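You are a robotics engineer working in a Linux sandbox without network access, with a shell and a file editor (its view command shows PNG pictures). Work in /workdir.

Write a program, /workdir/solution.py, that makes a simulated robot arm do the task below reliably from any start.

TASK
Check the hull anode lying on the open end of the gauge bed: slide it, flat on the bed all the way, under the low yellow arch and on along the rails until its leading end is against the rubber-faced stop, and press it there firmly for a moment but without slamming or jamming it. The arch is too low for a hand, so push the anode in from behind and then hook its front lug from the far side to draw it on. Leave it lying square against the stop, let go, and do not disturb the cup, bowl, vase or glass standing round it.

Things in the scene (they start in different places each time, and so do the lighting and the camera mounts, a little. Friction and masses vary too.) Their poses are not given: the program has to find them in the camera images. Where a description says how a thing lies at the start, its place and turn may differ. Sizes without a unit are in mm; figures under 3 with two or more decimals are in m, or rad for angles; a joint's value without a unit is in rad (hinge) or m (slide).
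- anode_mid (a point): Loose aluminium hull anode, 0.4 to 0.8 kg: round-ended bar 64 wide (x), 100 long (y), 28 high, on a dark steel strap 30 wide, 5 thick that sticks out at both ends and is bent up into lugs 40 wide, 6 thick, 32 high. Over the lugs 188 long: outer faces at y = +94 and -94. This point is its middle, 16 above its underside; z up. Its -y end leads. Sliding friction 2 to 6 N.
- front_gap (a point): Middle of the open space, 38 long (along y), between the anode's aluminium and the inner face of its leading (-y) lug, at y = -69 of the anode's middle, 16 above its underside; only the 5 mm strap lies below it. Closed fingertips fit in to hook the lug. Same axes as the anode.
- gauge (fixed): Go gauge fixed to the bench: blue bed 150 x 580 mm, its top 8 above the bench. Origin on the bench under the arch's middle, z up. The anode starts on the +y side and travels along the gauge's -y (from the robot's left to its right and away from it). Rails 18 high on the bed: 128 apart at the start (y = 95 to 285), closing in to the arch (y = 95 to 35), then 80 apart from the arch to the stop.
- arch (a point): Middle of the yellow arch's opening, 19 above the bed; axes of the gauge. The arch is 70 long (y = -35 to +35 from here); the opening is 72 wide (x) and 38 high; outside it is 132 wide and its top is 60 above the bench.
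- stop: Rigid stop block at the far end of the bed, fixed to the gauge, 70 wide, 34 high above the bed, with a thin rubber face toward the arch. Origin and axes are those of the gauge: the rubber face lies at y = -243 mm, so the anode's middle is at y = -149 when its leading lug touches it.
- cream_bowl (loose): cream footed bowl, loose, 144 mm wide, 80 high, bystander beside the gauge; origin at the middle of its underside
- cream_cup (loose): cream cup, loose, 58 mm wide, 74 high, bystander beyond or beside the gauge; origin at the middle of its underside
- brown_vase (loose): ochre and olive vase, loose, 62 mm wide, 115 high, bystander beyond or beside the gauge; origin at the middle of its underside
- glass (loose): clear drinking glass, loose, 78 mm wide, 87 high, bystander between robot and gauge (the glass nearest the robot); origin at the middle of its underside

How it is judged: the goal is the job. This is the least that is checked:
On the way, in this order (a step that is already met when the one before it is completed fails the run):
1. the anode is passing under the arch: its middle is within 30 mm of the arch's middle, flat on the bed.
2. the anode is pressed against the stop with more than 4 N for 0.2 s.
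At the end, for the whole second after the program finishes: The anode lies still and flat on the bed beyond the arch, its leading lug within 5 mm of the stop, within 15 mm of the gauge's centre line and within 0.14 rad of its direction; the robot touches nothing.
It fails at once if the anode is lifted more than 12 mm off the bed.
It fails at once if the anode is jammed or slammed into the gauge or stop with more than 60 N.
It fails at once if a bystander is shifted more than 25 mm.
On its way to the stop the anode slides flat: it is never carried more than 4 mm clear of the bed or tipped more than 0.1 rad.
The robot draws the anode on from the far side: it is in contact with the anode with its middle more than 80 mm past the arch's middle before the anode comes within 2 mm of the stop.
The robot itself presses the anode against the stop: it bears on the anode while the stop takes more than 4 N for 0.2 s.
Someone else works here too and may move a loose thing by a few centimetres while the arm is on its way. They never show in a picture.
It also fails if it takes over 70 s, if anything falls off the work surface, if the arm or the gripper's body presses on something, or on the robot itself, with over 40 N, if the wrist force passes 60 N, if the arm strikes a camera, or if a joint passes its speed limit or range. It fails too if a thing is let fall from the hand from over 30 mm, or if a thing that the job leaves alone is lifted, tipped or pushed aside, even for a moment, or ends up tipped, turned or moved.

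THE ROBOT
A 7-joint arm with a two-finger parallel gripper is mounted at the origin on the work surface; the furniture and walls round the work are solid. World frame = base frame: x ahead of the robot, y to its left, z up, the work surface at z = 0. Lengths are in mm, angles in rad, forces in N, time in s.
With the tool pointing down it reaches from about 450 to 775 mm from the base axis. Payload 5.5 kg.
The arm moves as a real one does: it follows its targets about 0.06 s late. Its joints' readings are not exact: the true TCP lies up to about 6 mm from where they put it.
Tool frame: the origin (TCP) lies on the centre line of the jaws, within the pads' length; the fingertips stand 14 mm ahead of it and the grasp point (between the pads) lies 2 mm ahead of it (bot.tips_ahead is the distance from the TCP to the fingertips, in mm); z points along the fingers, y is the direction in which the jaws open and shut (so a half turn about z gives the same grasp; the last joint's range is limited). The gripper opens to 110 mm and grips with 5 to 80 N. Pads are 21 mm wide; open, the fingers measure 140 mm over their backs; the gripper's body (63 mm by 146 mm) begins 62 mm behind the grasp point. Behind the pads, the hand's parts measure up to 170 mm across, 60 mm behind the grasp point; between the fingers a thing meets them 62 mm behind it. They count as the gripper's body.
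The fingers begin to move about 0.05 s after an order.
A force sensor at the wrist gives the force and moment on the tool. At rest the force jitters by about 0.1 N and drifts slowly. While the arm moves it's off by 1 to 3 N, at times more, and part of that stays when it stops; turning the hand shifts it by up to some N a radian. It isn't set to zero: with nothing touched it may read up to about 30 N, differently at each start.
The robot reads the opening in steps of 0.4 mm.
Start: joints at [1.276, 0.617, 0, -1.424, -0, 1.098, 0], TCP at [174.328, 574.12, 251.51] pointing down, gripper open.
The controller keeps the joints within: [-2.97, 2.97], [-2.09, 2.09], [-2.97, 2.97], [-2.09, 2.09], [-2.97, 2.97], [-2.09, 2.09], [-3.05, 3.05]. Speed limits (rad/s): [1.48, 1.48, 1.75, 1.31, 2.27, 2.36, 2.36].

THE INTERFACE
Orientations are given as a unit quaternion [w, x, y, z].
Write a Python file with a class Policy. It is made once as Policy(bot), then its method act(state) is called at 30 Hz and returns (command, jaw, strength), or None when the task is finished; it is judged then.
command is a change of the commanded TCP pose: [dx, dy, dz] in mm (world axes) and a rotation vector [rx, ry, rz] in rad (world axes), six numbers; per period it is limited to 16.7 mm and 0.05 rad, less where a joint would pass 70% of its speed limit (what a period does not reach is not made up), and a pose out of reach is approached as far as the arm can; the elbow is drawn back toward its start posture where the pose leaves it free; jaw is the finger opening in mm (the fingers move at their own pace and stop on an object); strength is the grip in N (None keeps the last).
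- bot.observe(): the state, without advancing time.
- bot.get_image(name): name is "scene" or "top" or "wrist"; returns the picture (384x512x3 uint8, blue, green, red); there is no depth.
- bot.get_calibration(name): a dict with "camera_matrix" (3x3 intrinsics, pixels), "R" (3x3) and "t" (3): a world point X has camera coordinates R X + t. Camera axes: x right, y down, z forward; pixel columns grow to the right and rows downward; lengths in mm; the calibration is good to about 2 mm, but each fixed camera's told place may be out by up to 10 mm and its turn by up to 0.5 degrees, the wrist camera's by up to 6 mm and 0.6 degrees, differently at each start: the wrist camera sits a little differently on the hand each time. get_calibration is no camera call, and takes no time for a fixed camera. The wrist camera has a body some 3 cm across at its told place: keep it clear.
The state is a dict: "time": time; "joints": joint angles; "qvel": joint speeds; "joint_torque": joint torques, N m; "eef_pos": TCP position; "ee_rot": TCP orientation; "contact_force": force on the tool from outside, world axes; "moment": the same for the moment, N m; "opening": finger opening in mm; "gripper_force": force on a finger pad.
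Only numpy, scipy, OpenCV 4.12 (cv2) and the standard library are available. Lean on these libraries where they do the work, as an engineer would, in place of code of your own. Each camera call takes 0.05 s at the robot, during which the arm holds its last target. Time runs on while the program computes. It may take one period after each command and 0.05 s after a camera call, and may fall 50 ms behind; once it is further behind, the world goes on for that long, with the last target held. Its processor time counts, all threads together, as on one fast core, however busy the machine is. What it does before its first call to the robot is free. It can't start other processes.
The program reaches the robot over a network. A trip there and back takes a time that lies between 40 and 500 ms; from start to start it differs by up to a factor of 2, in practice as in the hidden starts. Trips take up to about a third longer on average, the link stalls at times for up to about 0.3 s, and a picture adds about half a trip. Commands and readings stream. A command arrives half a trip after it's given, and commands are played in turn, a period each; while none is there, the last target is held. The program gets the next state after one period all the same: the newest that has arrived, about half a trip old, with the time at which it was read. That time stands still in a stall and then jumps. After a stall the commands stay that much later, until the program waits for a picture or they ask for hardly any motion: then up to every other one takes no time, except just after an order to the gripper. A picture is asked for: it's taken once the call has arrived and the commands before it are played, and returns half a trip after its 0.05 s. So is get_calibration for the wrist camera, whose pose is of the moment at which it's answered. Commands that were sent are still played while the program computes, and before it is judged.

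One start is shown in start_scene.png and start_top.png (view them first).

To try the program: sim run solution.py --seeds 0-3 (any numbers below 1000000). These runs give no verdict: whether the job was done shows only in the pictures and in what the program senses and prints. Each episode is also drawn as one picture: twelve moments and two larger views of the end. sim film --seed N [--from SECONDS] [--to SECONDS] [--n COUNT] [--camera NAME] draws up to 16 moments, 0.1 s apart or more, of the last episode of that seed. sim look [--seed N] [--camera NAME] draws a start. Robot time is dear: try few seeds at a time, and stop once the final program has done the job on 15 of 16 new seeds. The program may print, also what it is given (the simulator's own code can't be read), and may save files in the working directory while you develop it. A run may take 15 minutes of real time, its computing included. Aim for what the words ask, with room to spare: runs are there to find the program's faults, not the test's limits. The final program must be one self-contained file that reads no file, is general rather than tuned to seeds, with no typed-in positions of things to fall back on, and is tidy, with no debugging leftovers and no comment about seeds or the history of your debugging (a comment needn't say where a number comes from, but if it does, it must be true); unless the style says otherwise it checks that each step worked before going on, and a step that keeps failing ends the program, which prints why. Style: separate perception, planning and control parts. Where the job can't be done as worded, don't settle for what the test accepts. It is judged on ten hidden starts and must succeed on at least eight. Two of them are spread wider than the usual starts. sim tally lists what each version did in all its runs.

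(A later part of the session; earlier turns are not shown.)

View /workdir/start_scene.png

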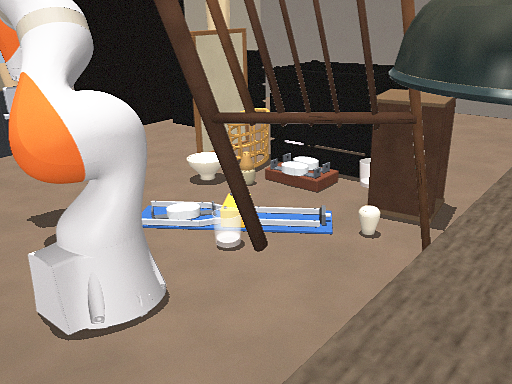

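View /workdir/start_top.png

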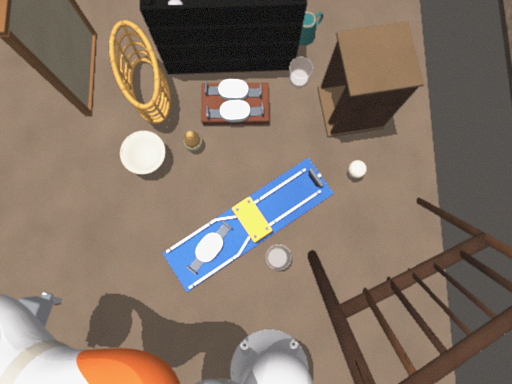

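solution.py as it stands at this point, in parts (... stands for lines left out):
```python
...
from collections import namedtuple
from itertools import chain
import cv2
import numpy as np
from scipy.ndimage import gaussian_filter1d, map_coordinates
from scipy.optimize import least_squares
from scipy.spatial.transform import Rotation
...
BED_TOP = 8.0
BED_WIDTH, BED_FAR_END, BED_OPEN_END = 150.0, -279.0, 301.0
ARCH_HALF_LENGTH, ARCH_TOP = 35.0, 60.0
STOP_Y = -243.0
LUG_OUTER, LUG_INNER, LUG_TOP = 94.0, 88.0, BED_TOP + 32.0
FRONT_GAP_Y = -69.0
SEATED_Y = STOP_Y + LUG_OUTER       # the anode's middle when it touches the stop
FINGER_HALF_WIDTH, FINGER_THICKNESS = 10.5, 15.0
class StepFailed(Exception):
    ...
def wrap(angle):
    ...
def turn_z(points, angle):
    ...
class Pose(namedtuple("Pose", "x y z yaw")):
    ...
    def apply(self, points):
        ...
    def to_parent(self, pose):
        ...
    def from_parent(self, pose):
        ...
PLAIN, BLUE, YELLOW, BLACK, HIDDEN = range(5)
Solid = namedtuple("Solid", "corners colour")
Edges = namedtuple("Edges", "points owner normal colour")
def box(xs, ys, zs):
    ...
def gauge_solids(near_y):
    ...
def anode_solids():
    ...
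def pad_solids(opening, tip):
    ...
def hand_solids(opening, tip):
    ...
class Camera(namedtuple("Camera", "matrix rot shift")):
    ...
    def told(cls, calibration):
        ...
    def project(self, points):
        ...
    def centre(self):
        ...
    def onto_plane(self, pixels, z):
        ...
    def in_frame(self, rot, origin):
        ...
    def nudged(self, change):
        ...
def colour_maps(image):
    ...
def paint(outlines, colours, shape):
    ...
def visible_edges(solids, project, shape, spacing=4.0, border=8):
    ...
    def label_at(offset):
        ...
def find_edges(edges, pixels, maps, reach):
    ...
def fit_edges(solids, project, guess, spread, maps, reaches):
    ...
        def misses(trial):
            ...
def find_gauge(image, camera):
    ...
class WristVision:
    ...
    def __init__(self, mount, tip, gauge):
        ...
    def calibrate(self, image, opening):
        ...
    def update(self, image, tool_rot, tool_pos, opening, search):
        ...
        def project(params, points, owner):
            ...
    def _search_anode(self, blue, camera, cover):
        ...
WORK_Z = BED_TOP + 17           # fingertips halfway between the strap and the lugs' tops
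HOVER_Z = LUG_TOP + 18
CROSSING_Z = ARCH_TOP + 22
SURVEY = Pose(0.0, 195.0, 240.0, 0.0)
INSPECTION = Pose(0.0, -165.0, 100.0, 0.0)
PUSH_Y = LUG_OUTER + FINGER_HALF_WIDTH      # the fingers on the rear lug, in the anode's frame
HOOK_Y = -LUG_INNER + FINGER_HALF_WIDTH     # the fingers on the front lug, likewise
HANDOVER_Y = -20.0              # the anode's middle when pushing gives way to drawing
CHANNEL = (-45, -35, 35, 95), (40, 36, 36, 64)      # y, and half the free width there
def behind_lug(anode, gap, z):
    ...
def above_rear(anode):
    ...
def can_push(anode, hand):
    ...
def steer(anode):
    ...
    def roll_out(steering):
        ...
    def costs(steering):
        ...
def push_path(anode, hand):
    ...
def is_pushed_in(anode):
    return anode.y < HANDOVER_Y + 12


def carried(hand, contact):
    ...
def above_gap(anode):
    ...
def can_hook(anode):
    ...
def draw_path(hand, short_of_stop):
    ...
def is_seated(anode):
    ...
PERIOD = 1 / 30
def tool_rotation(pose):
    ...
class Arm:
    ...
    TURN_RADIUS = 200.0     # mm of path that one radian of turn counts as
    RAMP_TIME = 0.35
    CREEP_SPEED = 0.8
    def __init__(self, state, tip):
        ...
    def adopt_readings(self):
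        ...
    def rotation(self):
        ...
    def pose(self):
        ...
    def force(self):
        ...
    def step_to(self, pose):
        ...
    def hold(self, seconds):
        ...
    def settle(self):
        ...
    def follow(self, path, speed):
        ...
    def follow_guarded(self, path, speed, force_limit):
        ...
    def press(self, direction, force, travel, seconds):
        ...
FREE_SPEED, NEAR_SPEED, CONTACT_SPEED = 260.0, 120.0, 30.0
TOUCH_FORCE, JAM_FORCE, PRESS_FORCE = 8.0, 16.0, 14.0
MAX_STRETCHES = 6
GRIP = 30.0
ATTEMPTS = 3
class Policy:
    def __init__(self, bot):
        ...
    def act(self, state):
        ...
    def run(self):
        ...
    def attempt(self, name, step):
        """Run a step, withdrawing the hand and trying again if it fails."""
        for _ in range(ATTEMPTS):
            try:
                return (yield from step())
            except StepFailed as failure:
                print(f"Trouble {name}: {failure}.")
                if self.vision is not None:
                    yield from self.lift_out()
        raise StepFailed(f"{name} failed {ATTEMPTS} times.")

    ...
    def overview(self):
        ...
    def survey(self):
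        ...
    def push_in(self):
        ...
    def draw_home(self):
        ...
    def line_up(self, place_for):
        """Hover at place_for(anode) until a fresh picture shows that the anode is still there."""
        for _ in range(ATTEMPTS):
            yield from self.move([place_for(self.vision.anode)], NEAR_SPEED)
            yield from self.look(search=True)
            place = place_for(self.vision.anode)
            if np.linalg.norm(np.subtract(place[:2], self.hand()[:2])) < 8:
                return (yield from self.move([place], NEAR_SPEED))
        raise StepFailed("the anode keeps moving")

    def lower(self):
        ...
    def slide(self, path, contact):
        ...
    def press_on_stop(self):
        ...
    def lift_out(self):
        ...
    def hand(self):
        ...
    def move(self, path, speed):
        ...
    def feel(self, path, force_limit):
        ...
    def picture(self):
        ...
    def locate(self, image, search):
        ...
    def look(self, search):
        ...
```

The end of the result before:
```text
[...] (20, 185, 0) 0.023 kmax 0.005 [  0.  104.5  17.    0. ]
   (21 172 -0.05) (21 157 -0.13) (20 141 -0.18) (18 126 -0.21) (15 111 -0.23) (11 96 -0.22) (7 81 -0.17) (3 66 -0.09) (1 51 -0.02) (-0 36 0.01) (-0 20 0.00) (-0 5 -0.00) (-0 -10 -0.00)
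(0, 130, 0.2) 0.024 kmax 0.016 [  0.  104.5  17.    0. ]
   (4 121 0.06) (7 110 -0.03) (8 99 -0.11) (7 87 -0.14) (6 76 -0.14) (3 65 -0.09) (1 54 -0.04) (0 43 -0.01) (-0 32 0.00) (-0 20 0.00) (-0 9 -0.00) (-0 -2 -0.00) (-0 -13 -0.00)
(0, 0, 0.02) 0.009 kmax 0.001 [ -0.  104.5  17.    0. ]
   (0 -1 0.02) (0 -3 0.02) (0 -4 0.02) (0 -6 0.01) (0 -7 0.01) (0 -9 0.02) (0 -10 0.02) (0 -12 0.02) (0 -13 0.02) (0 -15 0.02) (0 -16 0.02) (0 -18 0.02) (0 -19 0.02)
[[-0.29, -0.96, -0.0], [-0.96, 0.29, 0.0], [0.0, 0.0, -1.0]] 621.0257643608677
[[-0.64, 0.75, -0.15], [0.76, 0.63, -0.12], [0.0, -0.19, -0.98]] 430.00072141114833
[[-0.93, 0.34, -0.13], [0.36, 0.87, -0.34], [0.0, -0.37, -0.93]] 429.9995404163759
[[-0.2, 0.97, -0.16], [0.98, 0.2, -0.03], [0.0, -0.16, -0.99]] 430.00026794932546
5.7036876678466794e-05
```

```bash
cd /workdir; cat solution.py dev/tail.py > dev/try.py; sim run dev/try.py --seeds 22;  sim run dev/try.py --seeds 36
```

```text
seed 22: ran (46.27 s, 0.47 s of it while the program computed)
  peaks (forces smoothed over 0.04 s; joint_speed as a share of its limit): {'wrist_N': 20.82, 'joint_speed': 0.34}
  printed:
    3.2 G (523.3 14.4 -3.2 0.746) A (-0.4 166.3 8.0 0.450) H in A (10.7 27.0 235.2 -0.456) (0.98, 335, [2.0, 167.0, 0.44])
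    6.1 G (523.2 14.0 -1.6 0.743) A (0.1 166.1 8.0 0.460) H in A (9.6 117.1 48.4 -0.007) (0.96, 290, [-6.0, 168.34, 0.32])
    8.5 G (523.3 14.0 -1.1 0.743) A (0.3 166.2 8.0 0.461) H in A (9.6 116.5 16.5 -0.001) (0.95, 318, [-6.0, 170.07, 0.32])
    13.1 G (523.3 14.1 -1.0 0.745) A (12.4 150.0 8.0 0.079) H in A (6.2 105.0 16.9 -0.009) (0.92, 297, [13.81, 150.76, 0.07])
    17.0 G (520.2 17.8 -1.0 0.745) A (16.4 106.0 8.0 -0.217) H in A (0.5 105.1 17.0 -0.008) (0.95, 282, [16.32, 111.52, -0.22])
    20.7 G (520.9 19.0 -1.8 0.748) A (1.6 50.0 8.0 -0.061) H in A (0.0 104.9 17.8 -0.008) (0.91, 379, [2.06, 50.96, -0.07])
    24.3 G (522.6 18.3 -3.1 0.746) A (-0.8 -17.1 8.0 -0.001) H in A (-0.1 103.4 18.3 0.001) (0.88, 378, [-0.11, -19.94, -0.0])
    27.7 G (521.5 21.5 -2.9 0.745) A (-0.1 -20.5 8.0 -0.003) H in A (-1.9 -68.7 73.8 0.003) (0.98, 463, [4.0, -19.12, -0.04])
    35.2 G (524.4 19.5 -3.9 0.745) A (-0.6 -126.5 8.0 0.000) H in A (-0.1 -78.5 18.0 0.000) (0.97, 379, [-0.0, -131.0, 0.0])
    Pressed against the stop with 15 N.
    44.9 G (524.2 19.6 -3.7 0.744) A (0.4 -148.6 8.0 -0.005) H in A (-0.1 -16.6 91.7 0.006) (0.97, 440, [0.0, -149.0, 0.0])
    Done: the anode is 0.4 mm from the stop, 0.4 mm off centre and turned -0.005 rad.
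    /workdir/dev/log_2156659.pkl maxq [1.28 1.11 0.51 2.04 0.17 1.1  1.39] r 361.0 693.0
seed 22 drawn, picture: /workdir/pics/film_12_22.png
1 run
seed 36: ran (43.18 s, 0.37 s of it while the program computed)
  peaks (forces smoothed over 0.04 s; joint_speed as a share of its limit): {'wrist_N': 20.97, 'joint_speed': 0.34}
  printed:
    3.2 G (504.2 18.5 -2.8 0.691) A (4.9 156.2 8.0 0.211) H in A (-3.2 44.1 234.8 -0.208) (0.99, 346, [12.0, 153.0, 0.2])
    5.6 G (503.0 18.5 -0.9 0.691) A (5.2 155.9 8.0 0.212) H in A (0.4 115.9 48.1 -0.000) (0.99, 295, [2.0, 160.15, 0.16])
    7.9 G (502.8 18.6 -0.5 0.690) A (5.3 155.9 8.0 0.214) H in A (0.1 116.3 16.6 -0.002) (0.96, 321, [2.0, 159.89, 0.16])
    12.2 G (502.5 18.3 -0.6 0.688) A (14.2 122.9 8.0 -0.107) H in A (1.0 105.2 17.1 -0.006) (0.96, 278, [14.47, 123.51, -0.11])
    15.8 G (499.9 23.0 -1.0 0.690) A (4.1 60.6 8.0 -0.125) H in A (-0.0 105.2 17.4 -0.006) (0.94, 336, [4.48, 66.61, -0.13])
    19.7 G (501.7 22.7 -2.7 0.690) A (-1.3 -6.3 8.0 -0.002) H in A (0.0 104.4 18.7 -0.000) (0.95, 450, [-0.05, -7.66, -0.0])
    21.3 G (501.8 22.7 -2.7 0.691) A (-1.1 -19.0 8.0 -0.034) H in A (0.2 103.6 17.0 -0.000) (0.86, 368, [-0.86, -20.01, -0.03])
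    24.8 G (501.4 26.5 -3.0 0.691) A (-0.7 -22.2 8.0 -0.040) H in A (-2.1 -69.1 74.3 0.006) (0.99, 446, [4.0, -21.04, -0.08])
    32.2 G (504.1 24.6 -3.7 0.690) A (-2.8 -126.9 8.0 0.013) H in A (1.0 -78.5 17.7 -0.012) (0.91, 370, [0.0, -131.0, 0.0])
    Pressed against the stop with 15 N.
    41.8 G (504.3 24.4 -3.7 0.690) A (-0.5 -148.4 8.0 -0.007) H in A (0.6 -16.3 92.0 0.007) (0.98, 427, [0.0, -149.0, -0.04])
    Done: the anode is 0.6 mm from the stop, -0.5 mm off centre and turned -0.007 rad.
    /workdir/dev/log_2157303.pkl maxq [1.28 1.05 0.49 2.04 0.17 1.1  1.43] r 384.0 665.0
seed 36 drawn, picture: /workdir/pics/film_13_36.png
1 run
```

```bash
cd /workdir; cat > dev/forces.py <<'E'
import pickle,numpy as np,sys
for f in sys.argv[1:]:
  R,P,_=pickle.load(open(f,'rb')); t=[p[1]['time'] for p in P]; F=R[:,9:12]; b=F[np.argmin(abs(R[:,0]-t[2]))]
  print(f,[round(float(np.linalg.norm(F[(R[:,0]>a)&(R[:,0]<c)]-b,axis=1).max()),1) for a,c in zip(t[1:],t[2:])])
E
python3 dev/forces.py dev/log_2156659.pkl dev/log_2157303.pkl; sim film --seed 22 --from 7 --to 24 --n 8 --camera wrist
```

View /workdir/pics/film_12_22.png

```text
dev/log_2156659.pkl [1.1, 2.1, 3.0, 3.3, 2.1, 2.2, 2.1, 20.6]
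dev/log_2157303.pkl [1.1, 2.3, 3.0, 3.3, 2.5, 1.9, 2.7, 21.1]
picture: /workdir/pics/part_0_22.png
```

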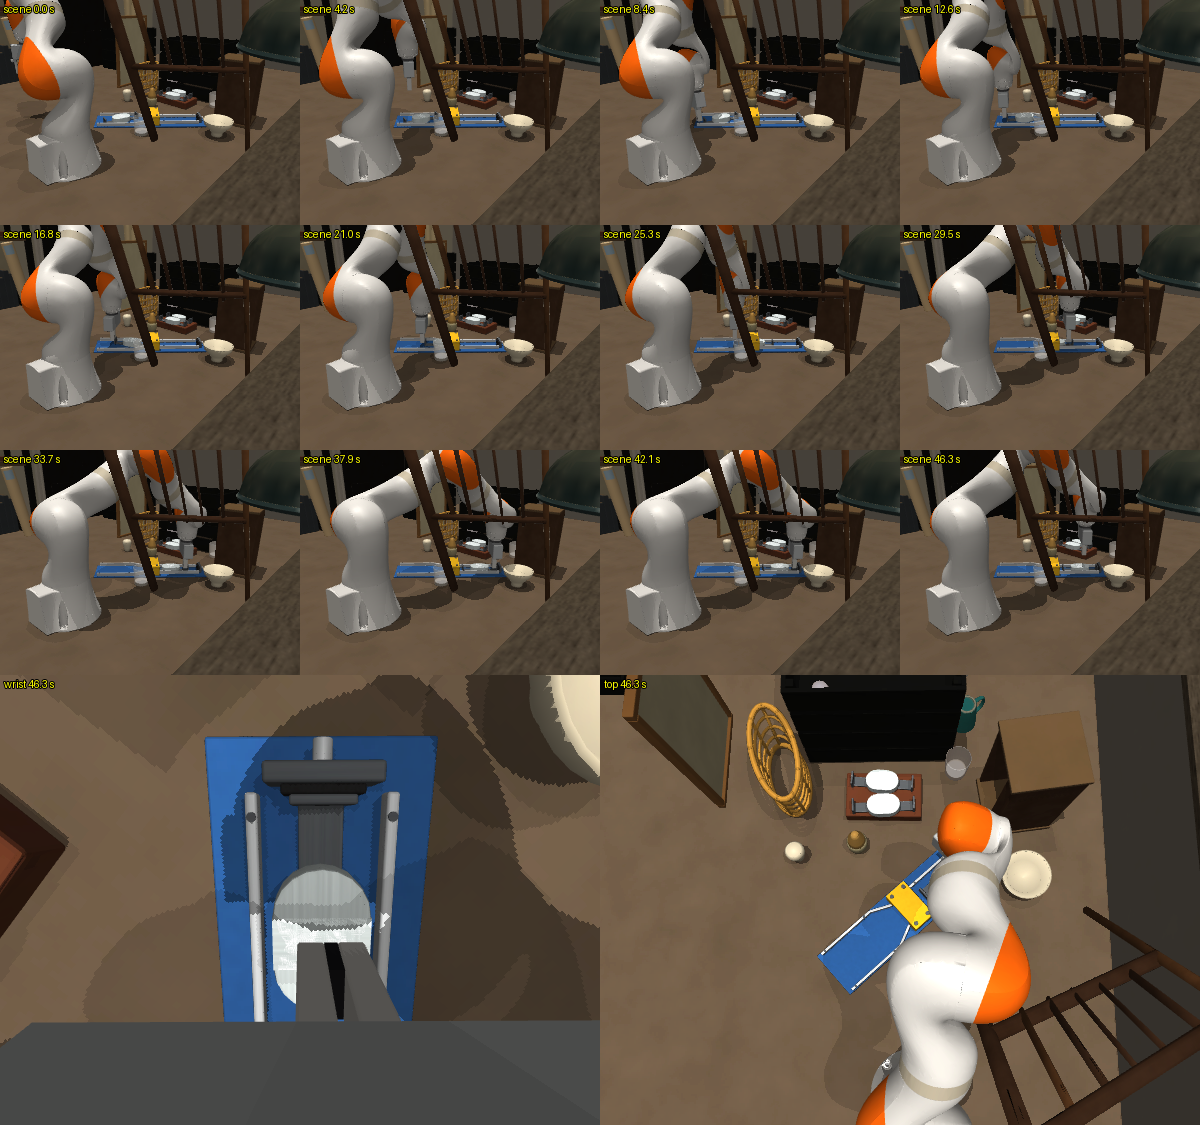

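```bash
cd /workdir; python3 - <<'E'
s=open('solution.py').read()
def rep(a,b):
    global s
    assert s.count(a)==1,a
    s=s.replace(a,b)
rep("return anode.y < HANDOVER_Y + 12","return anode.y < HANDOVER_Y + 20")
rep('''        for _ in range(ATTEMPTS):
            yield from self.move([place_for(self.vision.anode)], NEAR_SPEED)
''','''        for _ in range(ATTEMPTS):
            place = place_for(self.vision.anode)
            over = place._replace(z=np.clip(self.hand().z, place.z, CROSSING_Z))
            yield from self.move([over, place], NEAR_SPEED)
''')
rep('''                return (yield from self.move([place], NEAR_SPEED))
''','''                return (yield from self.move([place], NEAR_SPEED))
            print("The anode is not where it was; lining up again.")
''')
open('solution.py','w').write(s)
E
cat > dev/inject.py <<'E'
    n=0
    def line_up(s,f):
        s.n+=1; a=s.vision.anode
        if s.n==1: s.vision.anode=a._replace(y=a.y-35,x=a.x+10,yaw=0)
        if s.n==2: s.vision.anode=a._replace(y=a.y-35)
        yield from super().line_up(f)
    once=True
    def press_on_stop(s):
        yield from super().press_on_stop()
        if s.once: s.once=False; raise StepFailed('injected')
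E
cat solution.py dev/tail.py dev/inject.py > dev/try.py; sim run dev/try.py --seeds 11; cat solution.py dev/tail.py > dev/try.py;  sim run dev/try.py --seeds 50-53
```

```text
seed 11: ran (27.52 s, 0.59 s of it while the program computed)
  peaks (forces smoothed over 0.04 s; joint_speed as a share of its limit): {'wrist_N': 2.22, 'joint_speed': 0.32}
  printed:
    3.3 G (476.6 26.5 -4.3 0.558) A (-5.7 164.7 8.0 0.240) H in A (5.3 36.0 236.3 -0.239) (0.95, 350, [4.0, 159.0, 0.24])
    5.7 G (477.5 26.7 -1.8 0.558) A (-4.5 164.5 8.0 0.246) H in A (27.8 77.5 47.5 -0.246) (0.92, 298, [-6.0, 167.7, 0.24])
    The anode is not where it was; lining up again.
    7.0 G (478.5 25.6 -2.2 0.559) A (-4.9 165.5 8.0 0.245) H in A (0.2 117.0 50.4 0.001) (0.96, 298, [-6.0, 166.55, 0.24])
    9.3 G (478.9 25.6 -1.6 0.559) A (-4.7 165.7 8.0 0.247) H in A (-0.4 116.5 16.4 -0.002) (0.94, 340, [-6.0, 169.47, 0.24])
    13.4 G (478.8 25.6 -1.1 0.559) A (7.6 122.2 8.0 -0.015) H in A (0.7 105.1 16.6 -0.010) (0.93, 292, [7.04, 122.79, -0.02])
    17.0 G (476.3 30.8 -1.3 0.562) A (3.6 59.2 8.0 -0.086) H in A (0.1 105.1 17.2 -0.011) (0.93, 364, [3.11, 65.6, -0.09])
    20.9 G (478.0 29.4 -3.3 0.559) A (-0.7 -16.5 8.0 0.001) H in A (-0.1 103.2 18.9 0.000) (0.9, 381, [-0.07, -19.86, -0.0])
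    24.6 G (478.0 29.4 -3.3 0.559) A (-0.7 -51.5 8.0 0.001) H in A (0.0 -69.0 74.0 0.000) (0.9, 445, [-10.0, -69.52, -0.48])
    Trouble drawing the anode to the stop: the anode was not recognised in the wrist picture.
    25.4 G (478.0 29.4 -3.3 0.559) A (-0.7 -51.5 8.0 0.001) H in A (0.0 -69.0 74.0 0.000) (0.9, 447, [-10.0, -69.52, -0.48])
    Trouble drawing the anode to the stop: the anode was not recognised in the wrist picture.
    26.1 G (478.0 29.4 -3.3 0.559) A (-0.7 -51.5 8.0 0.001) H in A (0.0 -69.0 74.0 0.000) (0.9, 445, [-10.0, -69.52, -0.48])
    Trouble drawing the anode to the stop: the anode was not recognised in the wrist picture.
    Giving up: drawing the anode to the stop failed 3 times.
    /workdir/dev/log_2158070.pkl maxq [1.28 0.75 0.51 2.04 0.29 1.1  1.53] r 391.0 600.0
seed 11 drawn, picture: /workdir/pics/film_14_11.png
1 run
seed 50: ran (45.61 s, 0.53 s of it while the program computed)
  peaks (forces smoothed over 0.04 s; joint_speed as a share of its limit): {'wrist_N': 19.51, 'joint_speed': 0.3}
  printed:
    2.9 G (510.2 135.6 -4.2 0.837) A (-4.2 160.3 8.0 0.366) H in A (3.8 38.4 236.2 -0.363) (0.93, 349, [10.0, 159.0, 0.36])
    5.4 G (509.9 133.5 -2.1 0.836) A (-4.0 160.7 8.0 0.372) H in A (5.0 116.7 47.9 -0.004) (1.0, 290, [-10.0, 162.3, 0.32])
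    7.8 G (509.9 133.3 -1.5 0.836) A (-3.9 160.7 8.0 0.372) H in A (3.4 116.6 16.4 -0.001) (0.98, 323, [-8.0, 164.68, 0.32])
    12.2 G (509.9 133.3 -1.7 0.837) A (9.8 133.1 8.0 0.016) H in A (0.4 105.1 17.2 -0.002) (0.96, 290, [9.89, 133.66, 0.01])
    17.7 G (506.7 137.2 -1.8 0.838) A (7.5 76.1 8.0 -0.188) H in A (0.0 105.0 17.2 -0.002) (0.95, 317, [8.05, 81.53, -0.19])
    21.4 G (509.6 135.6 -3.0 0.832) A (-0.7 19.6 8.0 0.007) H in A (-0.0 104.7 18.1 -0.002) (0.69, 429, [-0.03, 16.66, -0.0])
    23.7 G (509.1 136.8 -3.2 0.833) A (-1.3 -20.3 8.0 -0.015) H in A (0.0 103.6 17.3 0.002) (0.86, 363, [-0.44, -20.0, -0.01])
    27.2 G (508.2 141.9 -3.0 0.835) A (-1.2 -24.1 8.0 -0.028) H in A (-2.5 -69.3 73.7 0.011) (0.98, 454, [2.0, -22.32, -0.04])
    34.5 G (511.9 140.3 -3.7 0.834) A (-1.7 -126.3 8.0 -0.004) H in A (0.9 -78.3 17.7 0.005) (0.92, 383, [-0.0, -131.0, 0.0])
    Pressed against the stop with 15 N.
    44.2 G (511.5 140.5 -3.8 0.835) A (-0.2 -148.7 8.0 -0.010) H in A (0.3 -16.8 92.1 0.010) (0.92, 436, [0.0, -149.0, 0.0])
    Done: the anode is 0.3 mm from the stop, -0.2 mm off centre and turned -0.010 rad.
    /workdir/dev/log_2158628.pkl maxq [1.28 1.08 0.4  2.04 0.15 1.1  1.49] r 399.0 679.0
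seed 51: ran (55.03 s, 0.48 s of it while the program computed)
  peaks (forces smoothed over 0.04 s; joint_speed as a share of its limit): {'wrist_N': 18.87, 'joint_speed': 0.32}
  printed:
    2.9 G (491.2 209.6 -3.3 0.715) A (-2.5 160.1 8.0 0.457) H in A (23.4 37.3 235.3 -0.457) (0.98, 330, [-4.0, 151.0, 0.44])
    5.6 G (490.2 209.6 -1.4 0.715) A (-2.3 160.1 8.0 0.462) H in A (13.2 115.6 48.2 -0.005) (0.99, 277, [-6.0, 164.13, 0.44])
    7.9 G (489.9 209.3 -1.1 0.715) A (-2.1 160.2 8.0 0.463) H in A (12.7 116.5 16.7 -0.000) (0.95, 305, [-4.0, 162.14, 0.44])
    Trouble pushing the anode under the arch: the arm did not reach its target.
    17.0 G (490.0 209.9 -1.4 0.715) A (8.3 143.5 8.0 0.051) H in A (-44.9 128.6 50.3 0.411) (0.99, 272, [8.0, 144.17, 0.04])
    The anode is not where it was; lining up again.
    18.5 G (489.3 209.2 -1.8 0.713) A (9.2 143.6 8.0 0.057) H in A (0.3 116.4 50.4 -0.004) (0.99, 289, [8.0, 145.46, 0.04])
    20.8 G (489.1 209.4 -1.4 0.713) A (9.2 143.4 8.0 0.057) H in A (0.1 116.5 16.6 -0.000) (0.99, 294, [10.0, 147.61, 0.08])
    26.1 G (486.4 212.7 -1.4 0.713) A (11.3 91.2 8.0 -0.200) H in A (0.0 105.2 17.0 -0.004) (0.97, 283, [11.2, 96.29, -0.2])
    30.2 G (487.5 213.6 -2.7 0.720) A (-1.1 33.6 8.0 -0.005) H in A (0.0 104.8 18.2 -0.002) (0.8, 413, [-0.09, 33.85, 0.0])
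    33.2 G (488.2 212.7 -3.3 0.715) A (-0.7 -18.0 8.0 -0.019) H in A (-0.1 103.7 17.6 0.001) (0.9, 374, [-0.9, -20.0, -0.02])
    36.7 G (487.8 216.5 -3.0 0.714) A (-0.5 -20.7 8.0 -0.025) H in A (-2.0 -69.6 73.7 0.007) (0.99, 428, [2.0, -20.03, -0.04])
    44.1 G (490.0 215.4 -3.7 0.714) A (-1.6 -128.0 8.0 -0.001) H in A (0.7 -78.3 17.7 0.001) (0.92, 359, [0.0, -131.0, 0.0])
    Pressed against the stop with 15 N.
    53.6 G (490.3 215.2 -3.8 0.714) A (-0.2 -148.6 8.0 -0.008) H in A (0.3 -16.0 92.1 0.009) (0.98, 419, [0.0, -149.0, 0.0])
    Done: the anode is 0.4 mm from the stop, -0.2 mm off centre and turned -0.008 rad.
    /workdir/dev/log_2158713.pkl maxq [1.28 1.01 0.38 1.9  0.19 1.1  1.82] r 474.0 639.0
seed 52: ran (52.52 s, 0.4 s of it while the program computed)
  peaks (forces smoothed over 0.04 s; joint_speed as a share of its limit): {'wrist_N': 19.42, 'joint_speed': 0.24}
  printed:
    3.3 G (581.1 80.4 -4.6 0.549) A (0.9 165.1 8.0 0.204) H in A (-2.4 20.8 236.6 -0.198) (0.98, 341, [6.0, 175.0, 0.2])
    5.8 G (581.0 78.4 -3.5 0.548) A (1.5 165.7 8.0 0.212) H in A (1.4 117.4 48.9 -0.007) (0.96, 301, [0.0, 169.12, 0.24])
    9.8 G (581.2 78.3 -2.6 0.549) A (1.4 165.7 8.0 0.210) H in A (-0.1 116.8 16.1 0.001) (0.96, 343, [2.0, 169.75, 0.24])
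    Trouble pushing the anode under the arch: the arm did not reach its target.
    18.2 G (581.0 78.9 -3.4 0.549) A (11.2 123.3 8.0 -0.072) H in A (-45.3 152.8 50.8 0.282) (1.0, 264, [8.0, 123.7, -0.12])
    The anode is not where it was; lining up again.
    19.6 G (579.7 81.0 -3.2 0.549) A (11.9 121.3 8.0 -0.067) H in A (0.1 116.0 49.7 -0.006) (0.95, 276, [10.0, 127.25, -0.08])
    21.9 G (579.8 81.0 -2.5 0.550) A (11.6 120.8 8.0 -0.071) H in A (-0.2 117.0 16.3 0.004) (0.98, 298, [10.0, 125.29, -0.08])
    25.8 G (579.7 82.6 -2.6 0.551) A (4.1 64.9 8.0 -0.119) H in A (-0.0 105.0 17.0 -0.005) (0.95, 347, [4.19, 66.87, -0.12])
    29.7 G (581.4 80.9 -4.2 0.550) A (-0.5 -3.7 8.0 0.001) H in A (-0.1 104.5 18.6 -0.001) (0.88, 427, [-0.03, -5.98, -0.0])
    33.1 G (580.5 85.6 -3.3 0.549) A (0.1 -6.4 8.0 -0.006) H in A (-1.6 -70.8 73.1 0.008) (0.99, 467, [4.0, -3.68, -0.04])
    41.2 G (583.3 82.8 -4.1 0.549) A (-1.2 -126.0 8.0 0.000) H in A (0.2 -78.6 17.8 -0.000) (0.97, 371, [0.0, -131.0, 0.0])
    Pressed against the stop with 15 N.
    51.1 G (582.9 83.7 -3.7 0.548) A (0.7 -148.9 8.0 -0.013) H in A (-0.5 -17.1 91.6 0.014) (0.92, 432, [0.0, -149.0, 0.0])
    Done: the anode is 0.1 mm from the stop, 0.7 mm off centre and turned -0.013 rad.
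    /workdir/dev/log_2158730.pkl maxq [1.28 1.14 0.4  1.78 0.22 1.1  1.68] r 514.0 710.0
seed 53: ran (53.88 s, 0.58 s of it while the program computed)
  peaks (forces smoothed over 0.04 s; joint_speed as a share of its limit): {'wrist_N': 20.17, 'joint_speed': 0.32}
  printed:
    2.7 G (501.5 253.8 -4.3 0.826) A (-6.2 161.4 8.0 0.407) H in A (9.4 31.2 236.3 -0.397) (0.99, 340, [4.0, 163.0, 0.4])
    5.4 G (500.7 253.1 -2.5 0.826) A (-6.0 161.7 8.0 0.413) H in A (11.3 115.6 48.2 -0.005) (0.96, 277, [-12.0, 165.39, 0.32])
    7.7 G (500.5 252.9 -2.0 0.825) A (-5.9 161.7 8.0 0.413) H in A (10.6 116.6 16.5 0.001) (0.97, 308, [-10.0, 163.7, 0.32])
    Trouble pushing the anode under the arch: the arm did not reach its target.
    16.7 G (500.4 253.4 -2.6 0.825) A (7.6 135.9 8.0 0.051) H in A (-43.8 138.7 50.6 0.362) (0.99, 263, [6.0, 137.66, 0.04])
    The anode is not where it was; lining up again.
    18.1 G (498.9 253.9 -2.6 0.824) A (8.2 134.6 8.0 0.056) H in A (0.2 116.4 50.0 -0.004) (1.0, 276, [8.0, 139.85, 0.08])
    20.4 G (498.9 253.9 -2.0 0.824) A (8.2 134.5 8.0 0.055) H in A (0.1 116.6 16.5 0.000) (0.99, 295, [6.0, 138.57, 0.04])
    25.5 G (497.1 256.1 -2.1 0.825) A (9.0 82.9 8.0 -0.193) H in A (-0.0 105.0 17.0 -0.002) (0.96, 297, [9.12, 86.22, -0.2])
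    29.3 G (500.0 254.7 -3.3 0.826) A (-0.8 26.1 8.0 0.003) H in A (-0.0 104.7 18.2 -0.002) (0.72, 440, [-0.09, 23.2, 0.0])
    31.9 G (499.2 256.2 -3.5 0.826) A (-1.6 -21.1 8.0 -0.023) H in A (-0.1 104.0 17.2 0.005) (0.87, 369, [-0.65, -20.0, -0.02])
    35.4 G (498.3 260.0 -3.2 0.825) A (-0.7 -23.9 8.0 -0.028) H in A (-2.7 -69.5 73.6 0.006) (1.0, 431, [2.0, -23.15, -0.04])
    42.7 G (501.0 259.1 -4.0 0.824) A (-1.8 -127.9 8.0 0.001) H in A (0.8 -78.1 17.8 0.000) (0.98, 368, [0.0, -131.0, 0.0])
    Pressed against the stop with 15 N.
    52.5 G (501.0 258.9 -4.0 0.825) A (-0.3 -148.6 8.0 -0.008) H in A (0.5 -16.2 92.0 0.007) (0.98, 424, [0.0, -149.0, 0.0])
    Done: the anode is 0.4 mm from the stop, -0.3 mm off centre and turned -0.008 rad.
    /workdir/dev/log_2158715.pkl maxq [1.28 1.07 0.36 1.87 0.19 1.1  1.74] r 487.0 675.0
seed 50 drawn, picture: /workdir/pics/film_18_50.png
seed 51 drawn, picture: /workdir/pics/film_18_51.png
seed 52 drawn, picture: /workdir/pics/film_18_52.png
seed 53 drawn, picture: /workdir/pics/film_18_53.png
4 run
```

```bash
cd /workdir; python3 -c "
import pickle,numpy as np,cv2
np.set_printoptions(precision=3,suppress=True,linewidth=200)
for f,a,b in ((2158713,10.8,14.5),(2158730,7,10),(2158730,13,15.5),(2158628,15,17.7)):
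  R,P,_=pickle.load(open(f'dev/log_{f}.pkl','rb'))
  print(R[(R[:,0]>a)&(R[:,0]<b)][::4,:13]); print()
"
```

```text
[[ 10.825  -6.418 255.396  25.      0.196  -8.968 255.864  24.976   0.214  -1.08   -2.372   3.055   0.102]
 [ 10.958  -4.199 254.832  25.      0.18   -6.735 255.469  24.984   0.198  -1.104  -3.106   2.146   0.103]
 [ 11.092  -1.981 254.261  25.      0.163  -4.509 254.933  24.981   0.182  -0.857  -3.053   2.626   0.1  ]
 [ 11.225   0.23  253.642  25.      0.147  -2.296 254.363  24.981   0.165  -1.173  -2.541   2.613   0.101]
 [ 11.358   2.422 252.896  25.      0.131  -0.084 253.751  24.978   0.149  -1.647  -2.938   2.45    0.099]
 [ 11.492   4.614 252.15   25.      0.115   2.106 253.01   24.973   0.133  -1.898  -3.185   2.558   0.099]
 [ 11.625   6.777 251.253  25.      0.099   4.307 252.271  24.981   0.117  -1.175  -2.345   2.42    0.101]
 [ 11.758   8.611 250.464  25.      0.085   6.48  251.405  24.983   0.101  -1.657  -2.433   2.31    0.099]
 [ 11.892   9.581 250.046  25.      0.078   8.4   250.566  24.991   0.087  -0.992  -2.682   2.252   0.076]
 [ 12.025   9.743 249.976  25.      0.077   9.459 250.14   24.978   0.079  -0.838  -2.675   2.69    0.045]
 [ 12.158   9.743 249.976  25.      0.077   9.726 250.     24.98    0.077  -1.02   -2.815   2.604   0.028]
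 [ 12.292   9.743 249.976  25.      0.077   9.743 250.022  24.983   0.077  -0.94   -2.732   2.365   0.027]
 [ 12.425   9.743 249.976  25.      0.077   9.737 250.016  24.986   0.077  -0.756  -2.81    2.346   0.025]
 [ 12.558   9.743 249.976  25.      0.077   9.736 250.022  24.984   0.077  -0.927  -2.662   2.492   0.024]
 [ 12.692   9.743 249.976  25.      0.077   9.735 250.015  24.989   0.077  -0.818  -2.722   2.51    0.024]
 [ 12.825   9.743 249.976  25.      0.077   9.741 250.027  24.992   0.077  -0.809  -2.655   2.51    0.023]
 [ 12.958   9.743 249.976  25.      0.077   9.735 250.029  24.991   0.077  -0.898  -2.589   2.57    0.022]
 [ 13.092   9.743 249.976  25.      0.077   9.738 250.029  24.989   0.077  -0.835  -2.629   2.565   0.021]
 [ 13.225   9.743 249.976  25.      0.077   9.734 250.028  24.99    0.077  -0.903  -2.634   2.613   0.019]
 [ 13.358   9.743 249.976  25.      0.077   9.719 250.029  24.983   0.077  -1.025  -2.598   2.781   0.018]
 [ 13.492   9.743 249.976  25.      0.077   9.74  250.02   24.992   0.077  -0.913  -2.564   2.729   0.017]
 [ 13.625   9.743 249.976  25.      0.077   9.735 250.033  24.994   0.077  -0.929  -2.499   2.752   0.018]
 [ 13.758   9.743 249.976  25.      0.077   9.748 250.028  24.998   0.077  -0.981  -2.49    2.817   0.017]
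 [ 13.892   9.743 249.976  25.      0.077   9.743 250.035  24.997   0.077  -0.96   -2.478   2.926   0.016]
 [ 14.025   9.733 250.126  24.996   0.077   9.74  250.041  24.996   0.077  -0.959  -2.572   2.709   0.014]
 [ 14.158   9.641 251.323  24.996   0.077   9.736 250.087  24.998   0.077  -0.828  -3.393   2.946   0.018]
 [ 14.292   9.463 253.63   24.996   0.077   9.646 251.043  24.998   0.077  -1.182  -3.72    2.989   0.035]
 [ 14.425   9.319 255.51   24.996   0.077   9.502 253.25   25.004   0.077  -0.684  -3.51    3.018   0.043]]

[[  7.017 -23.026 279.646  36.162   0.212 -23.026 279.654  40.518   0.212   2.321  -0.875  -3.648   0.057]
 [  7.15  -23.026 279.646  32.279   0.212 -23.024 279.647  36.628   0.212   1.687  -1.486  -3.23    0.06 ]
 [  7.283 -23.026 279.646  28.494   0.212 -23.033 279.639  32.747   0.212   1.651  -1.138  -3.163   0.06 ]
 [  7.417 -23.026 279.646  25.971   0.212 -23.037 279.651  28.938   0.212   1.58   -1.288  -3.327   0.054]
 [  7.55  -23.026 279.646  25.      0.212 -23.063 279.637  26.21    0.212   1.64   -0.706  -3.613   0.029]
 [  7.683 -23.026 279.646  25.      0.212 -23.051 279.646  25.049   0.212   1.84   -0.724  -3.593   0.021]
 [  7.817 -23.026 279.646  25.      0.212 -23.035 279.642  24.979   0.212   2.026  -0.832  -3.481   0.019]
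 [  7.95  -23.026 279.646  25.      0.212 -23.02  279.645  24.993   0.212   2.024  -0.772  -3.466   0.019]
 [  8.083 -23.026 279.646  25.      0.212 -23.036 279.643  24.984   0.212   2.184  -0.814  -3.474   0.017]
 [  8.217 -23.026 279.646  25.      0.212 -23.038 279.643  24.985   0.212   2.035  -0.908  -3.565   0.018]
 [  8.35  -23.026 279.646  25.      0.212 -23.039 279.643  24.979   0.212   2.066  -0.751  -3.469   0.017]
 [  8.483 -23.026 279.646  25.      0.212 -23.034 279.652  24.987   0.212   2.285  -0.785  -3.412   0.015]
 [  8.617 -23.026 279.646  25.      0.212 -23.026 279.652  24.995   0.212   2.137  -0.736  -3.37    0.016]
 [  8.75  -23.026 279.646  25.      0.212 -23.03  279.647  24.987   0.212   2.189  -0.707  -3.349   0.014]
 [  8.883 -23.026 279.646  25.      0.212 -23.035 279.649  24.987   0.212   2.006  -0.822  -3.484   0.014]
 [  9.017 -23.026 279.646  25.      0.212 -23.019 279.647  24.994   0.212   2.175  -0.764  -3.591   0.014]
 [  9.15  -23.026 279.646  25.      0.212 -23.037 279.653  24.988   0.212   2.181  -0.811  -3.411   0.012]
 [  9.283 -23.026 279.646  25.      0.212 -23.035 279.633  24.988   0.212   2.125  -0.899  -3.526   0.012]
 [  9.417 -23.026 279.646  25.      0.212 -23.024 279.646  24.987   0.212   2.082  -0.845  -3.368   0.011]
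 [  9.55  -23.026 279.646  25.      0.212 -23.026 279.646  24.989   0.212   2.11   -0.729  -3.408   0.011]
 [  9.875 -23.095 280.199  24.133   0.211 -23.036 279.891  24.121   0.211   2.143  -0.811  -3.448   0.001]]

[[ 13.008  17.176 231.411  25.     -0.057  15.162 233.896  24.952  -0.041   1.595  -0.271  -4.192   0.073]
 [ 13.142  18.439 229.725  25.     -0.068  16.918 231.754  24.962  -0.055   2.154  -0.013  -4.239   0.072]
 [ 13.275  19.028 228.937  25.     -0.073  18.272 229.941  24.956  -0.067   1.93   -0.087  -4.389   0.05 ]
 [ 13.408  19.07  228.881  25.     -0.073  18.936 229.117  24.948  -0.072   2.008  -0.555  -4.187   0.028]
 [ 13.542  19.07  228.881  25.     -0.073  19.036 228.939  24.954  -0.073   1.887  -0.501  -4.056   0.02 ]
 [ 13.675  19.07  228.881  25.     -0.073  19.055 228.943  24.973  -0.073   1.945  -0.393  -4.108   0.019]
 [ 13.808  19.07  228.881  25.     -0.073  19.063 228.937  24.965  -0.073   1.918  -0.605  -4.107   0.019]
 [ 13.942  19.07  228.881  25.     -0.073  19.052 228.943  24.964  -0.073   2.121  -0.441  -4.041   0.018]
 [ 14.075  19.07  228.881  25.     -0.073  19.063 228.949  24.972  -0.073   1.997  -0.391  -3.779   0.018]
 [ 14.208  19.07  228.881  25.     -0.073  19.068 228.943  24.977  -0.073   1.974  -0.451  -3.897   0.015]
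 [ 14.342  19.07  228.881  25.     -0.073  19.066 228.958  24.98   -0.073   2.022  -0.484  -3.752   0.016]
 [ 14.475  19.07  228.881  25.     -0.073  19.072 228.958  24.981  -0.073   1.939  -0.422  -3.707   0.014]
 [ 14.608  19.07  228.881  25.     -0.073  19.074 228.961  24.981  -0.073   2.037  -0.313  -3.895   0.016]
 [ 14.742  19.07  228.881  25.     -0.073  19.063 228.96   24.976  -0.073   2.091  -0.171  -3.824   0.013]
 [ 14.875  19.07  228.881  25.     -0.073  19.068 228.97   24.978  -0.073   2.043  -0.357  -3.728   0.012]
 [ 15.008  19.07  228.881  25.     -0.073  19.075 228.967  24.991  -0.073   1.924  -0.147  -3.638   0.011]
 [ 15.142  19.07  228.881  25.     -0.073  19.067 228.963  24.978  -0.073   1.961  -0.199  -3.501   0.012]
 [ 15.275  19.07  228.881  25.     -0.073  19.077 228.97   24.989  -0.073   1.827  -0.165  -3.481   0.012]
 [ 15.408  19.096 229.262  24.986  -0.073  19.064 228.976  24.98   -0.073   2.021  -0.17   -3.489   0.011]]

[[ 15.025  29.843 188.809  25.     -0.199  30.985 192.873  24.974  -0.201   3.49    3.333  -0.368   0.088]
 [ 15.158  28.598 185.85   25.     -0.194  29.916 189.09   24.976  -0.199   3.649   3.16   -0.531   0.09 ]
 [ 15.292  27.846 184.402  25.     -0.19   28.665 186.057  24.978  -0.194   3.283   2.531   0.109   0.063]
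 [ 15.425  27.721 184.161  25.     -0.189  27.877 184.522  24.976  -0.19    3.444   3.279  -0.332   0.033]
 [ 15.558  27.721 184.161  25.     -0.189  27.723 184.198  24.99   -0.189   3.411   3.22   -0.241   0.024]
 [ 15.692  27.721 184.161  25.     -0.189  27.715 184.206  24.98   -0.189   3.369   3.209  -0.043   0.018]
 [ 15.825  27.721 184.161  25.     -0.189  27.72  184.211  24.993  -0.189   3.393   3.22   -0.075   0.03 ]
 [ 15.958  27.721 184.161  25.     -0.189  27.728 184.21   24.991  -0.189   3.437   3.347  -0.014   0.02 ]
 [ 16.092  27.721 184.161  25.     -0.189  27.722 184.207  24.988  -0.189   3.306   3.221   0.053   0.028]
 [ 16.225  27.721 184.161  25.     -0.189  27.731 184.223  24.991  -0.189   3.382   3.335   0.245   0.021]
 [ 16.358  27.721 184.161  25.     -0.189  27.739 184.222  24.993  -0.189   3.388   3.351   0.264   0.025]
 [ 16.492  27.721 184.161  25.     -0.189  27.728 184.241  24.988  -0.189   3.428   3.417   0.349   0.017]
 [ 16.625  27.721 184.161  25.     -0.189  27.744 184.218  25.003  -0.189   3.481   3.423   0.398   0.019]
 [ 16.758  27.721 184.161  25.     -0.189  27.729 184.23   24.991  -0.189   3.456   3.528   0.4     0.019]
 [ 16.892  27.721 184.161  25.     -0.189  27.742 184.227  24.999  -0.189   3.499   3.64    0.514   0.012]
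 [ 17.025  27.721 184.161  25.     -0.189  27.742 184.23   24.998  -0.189   3.455   3.572   0.62    0.011]
 [ 17.158  27.721 184.161  25.     -0.189  27.745 184.232  25.002  -0.189   3.613   3.622   0.567   0.018]
 [ 17.292  27.721 184.161  25.     -0.189  27.741 184.239  24.995  -0.189   3.368   3.506   0.62    0.018]
 [ 17.425  27.721 184.161  25.     -0.189  27.748 184.238  25.004  -0.189   3.533   3.51    0.751   0.016]
 [ 17.558  27.721 184.161  25.     -0.189  27.745 184.239  25.002  -0.189   3.453   3.517   0.747   0.015]]
```

```bash
cd /workdir; sed -i '/gauge_spread/d' dev/replay.py; python3 dev/replay.py 2158628:5,6 2158715:7 2158713:7 2158070:6 2158730:7 | cut -c1-260
```

View /workdir/m0.png

```text
  guess [506.73  137.183  -1.847   0.838  -0.034  16.659  -0.   ] fit [509.586 135.559  -2.96    0.832  -0.673  19.649   0.007] conf 0.69 429
      {0: (60, 0.2), 3: (21, 2.3), 4: (46, -1.9), 6: (21, 0.2), 7: (58, -2.7), 9: (37, 0.2), 10: (47, -0.0), 12: (22, 1.3), 13: (58, -0.5), 14: (34, -0.3), 15: (25, 0.6)}
  guess [509.586 135.559  -2.96    0.832  -0.44  -20.     -0.012] fit [509.107 136.824  -3.233   0.833  -1.29  -20.324  -0.015] conf 0.86 363
      {0: (53, 0.4), 3: (6, 2.4), 4: (42, -1.6), 6: (6, 0.4), 7: (46, -2.8), 10: (28, -0.1), 12: (23, 0.1), 13: (157, -0.1)}
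  guess [497.097 256.08   -2.084   0.825  -0.088  23.202   0.002] fit [500.024 254.703  -3.304   0.826  -0.782  26.107   0.003] conf 0.72 440
      {0: (62, -0.0), 3: (22, 1.1), 4: (46, -2.3), 6: (22, 0.6), 7: (56, -2.4), 9: (42, 0.0), 10: (46, -0.2), 12: (23, 0.8), 13: (56, -0.2), 14: (35, -0.6), 15: (31, -0.8)}
  guess [486.351 212.745  -1.432   0.713  -0.086  33.849   0.   ] fit [487.506 213.597  -2.659   0.72   -1.059  33.621  -0.005] conf 0.8 413
      {0: (61, -0.2), 3: (25, 0.7), 4: (46, 0.3), 6: (24, 1.1), 7: (56, -0.0), 9: (48, -0.1), 10: (45, -0.0), 12: (22, 1.3), 13: (38, -3.5), 14: (36, -3.5), 15: (33, -3.5)}
  guess [476.347  30.764  -1.324   0.562  -0.066 -19.858  -0.001] fit [478.041  29.409  -3.256   0.559  -0.683 -16.522   0.001] conf 0.9 381
      {0: (52, -0.3), 3: (9, 2.4), 4: (41, -1.3), 6: (9, 0.4), 7: (45, -2.6), 10: (31, -0.2), 12: (23, 0.1), 13: (170, 0.0)}
  guess [579.65   82.564  -2.557   0.551  -0.03   -5.978  -0.001] fit [581.399  80.91   -4.159   0.55   -0.488  -3.684   0.001] conf 0.88 427
      {0: (57, 0.5), 3: (12, 1.9), 4: (48, -1.6), 6: (12, 1.0), 7: (50, -2.3), 9: (13, 0.3), 10: (44, -0.2), 12: (22, 0.9), 13: (152, -0.1)}
```

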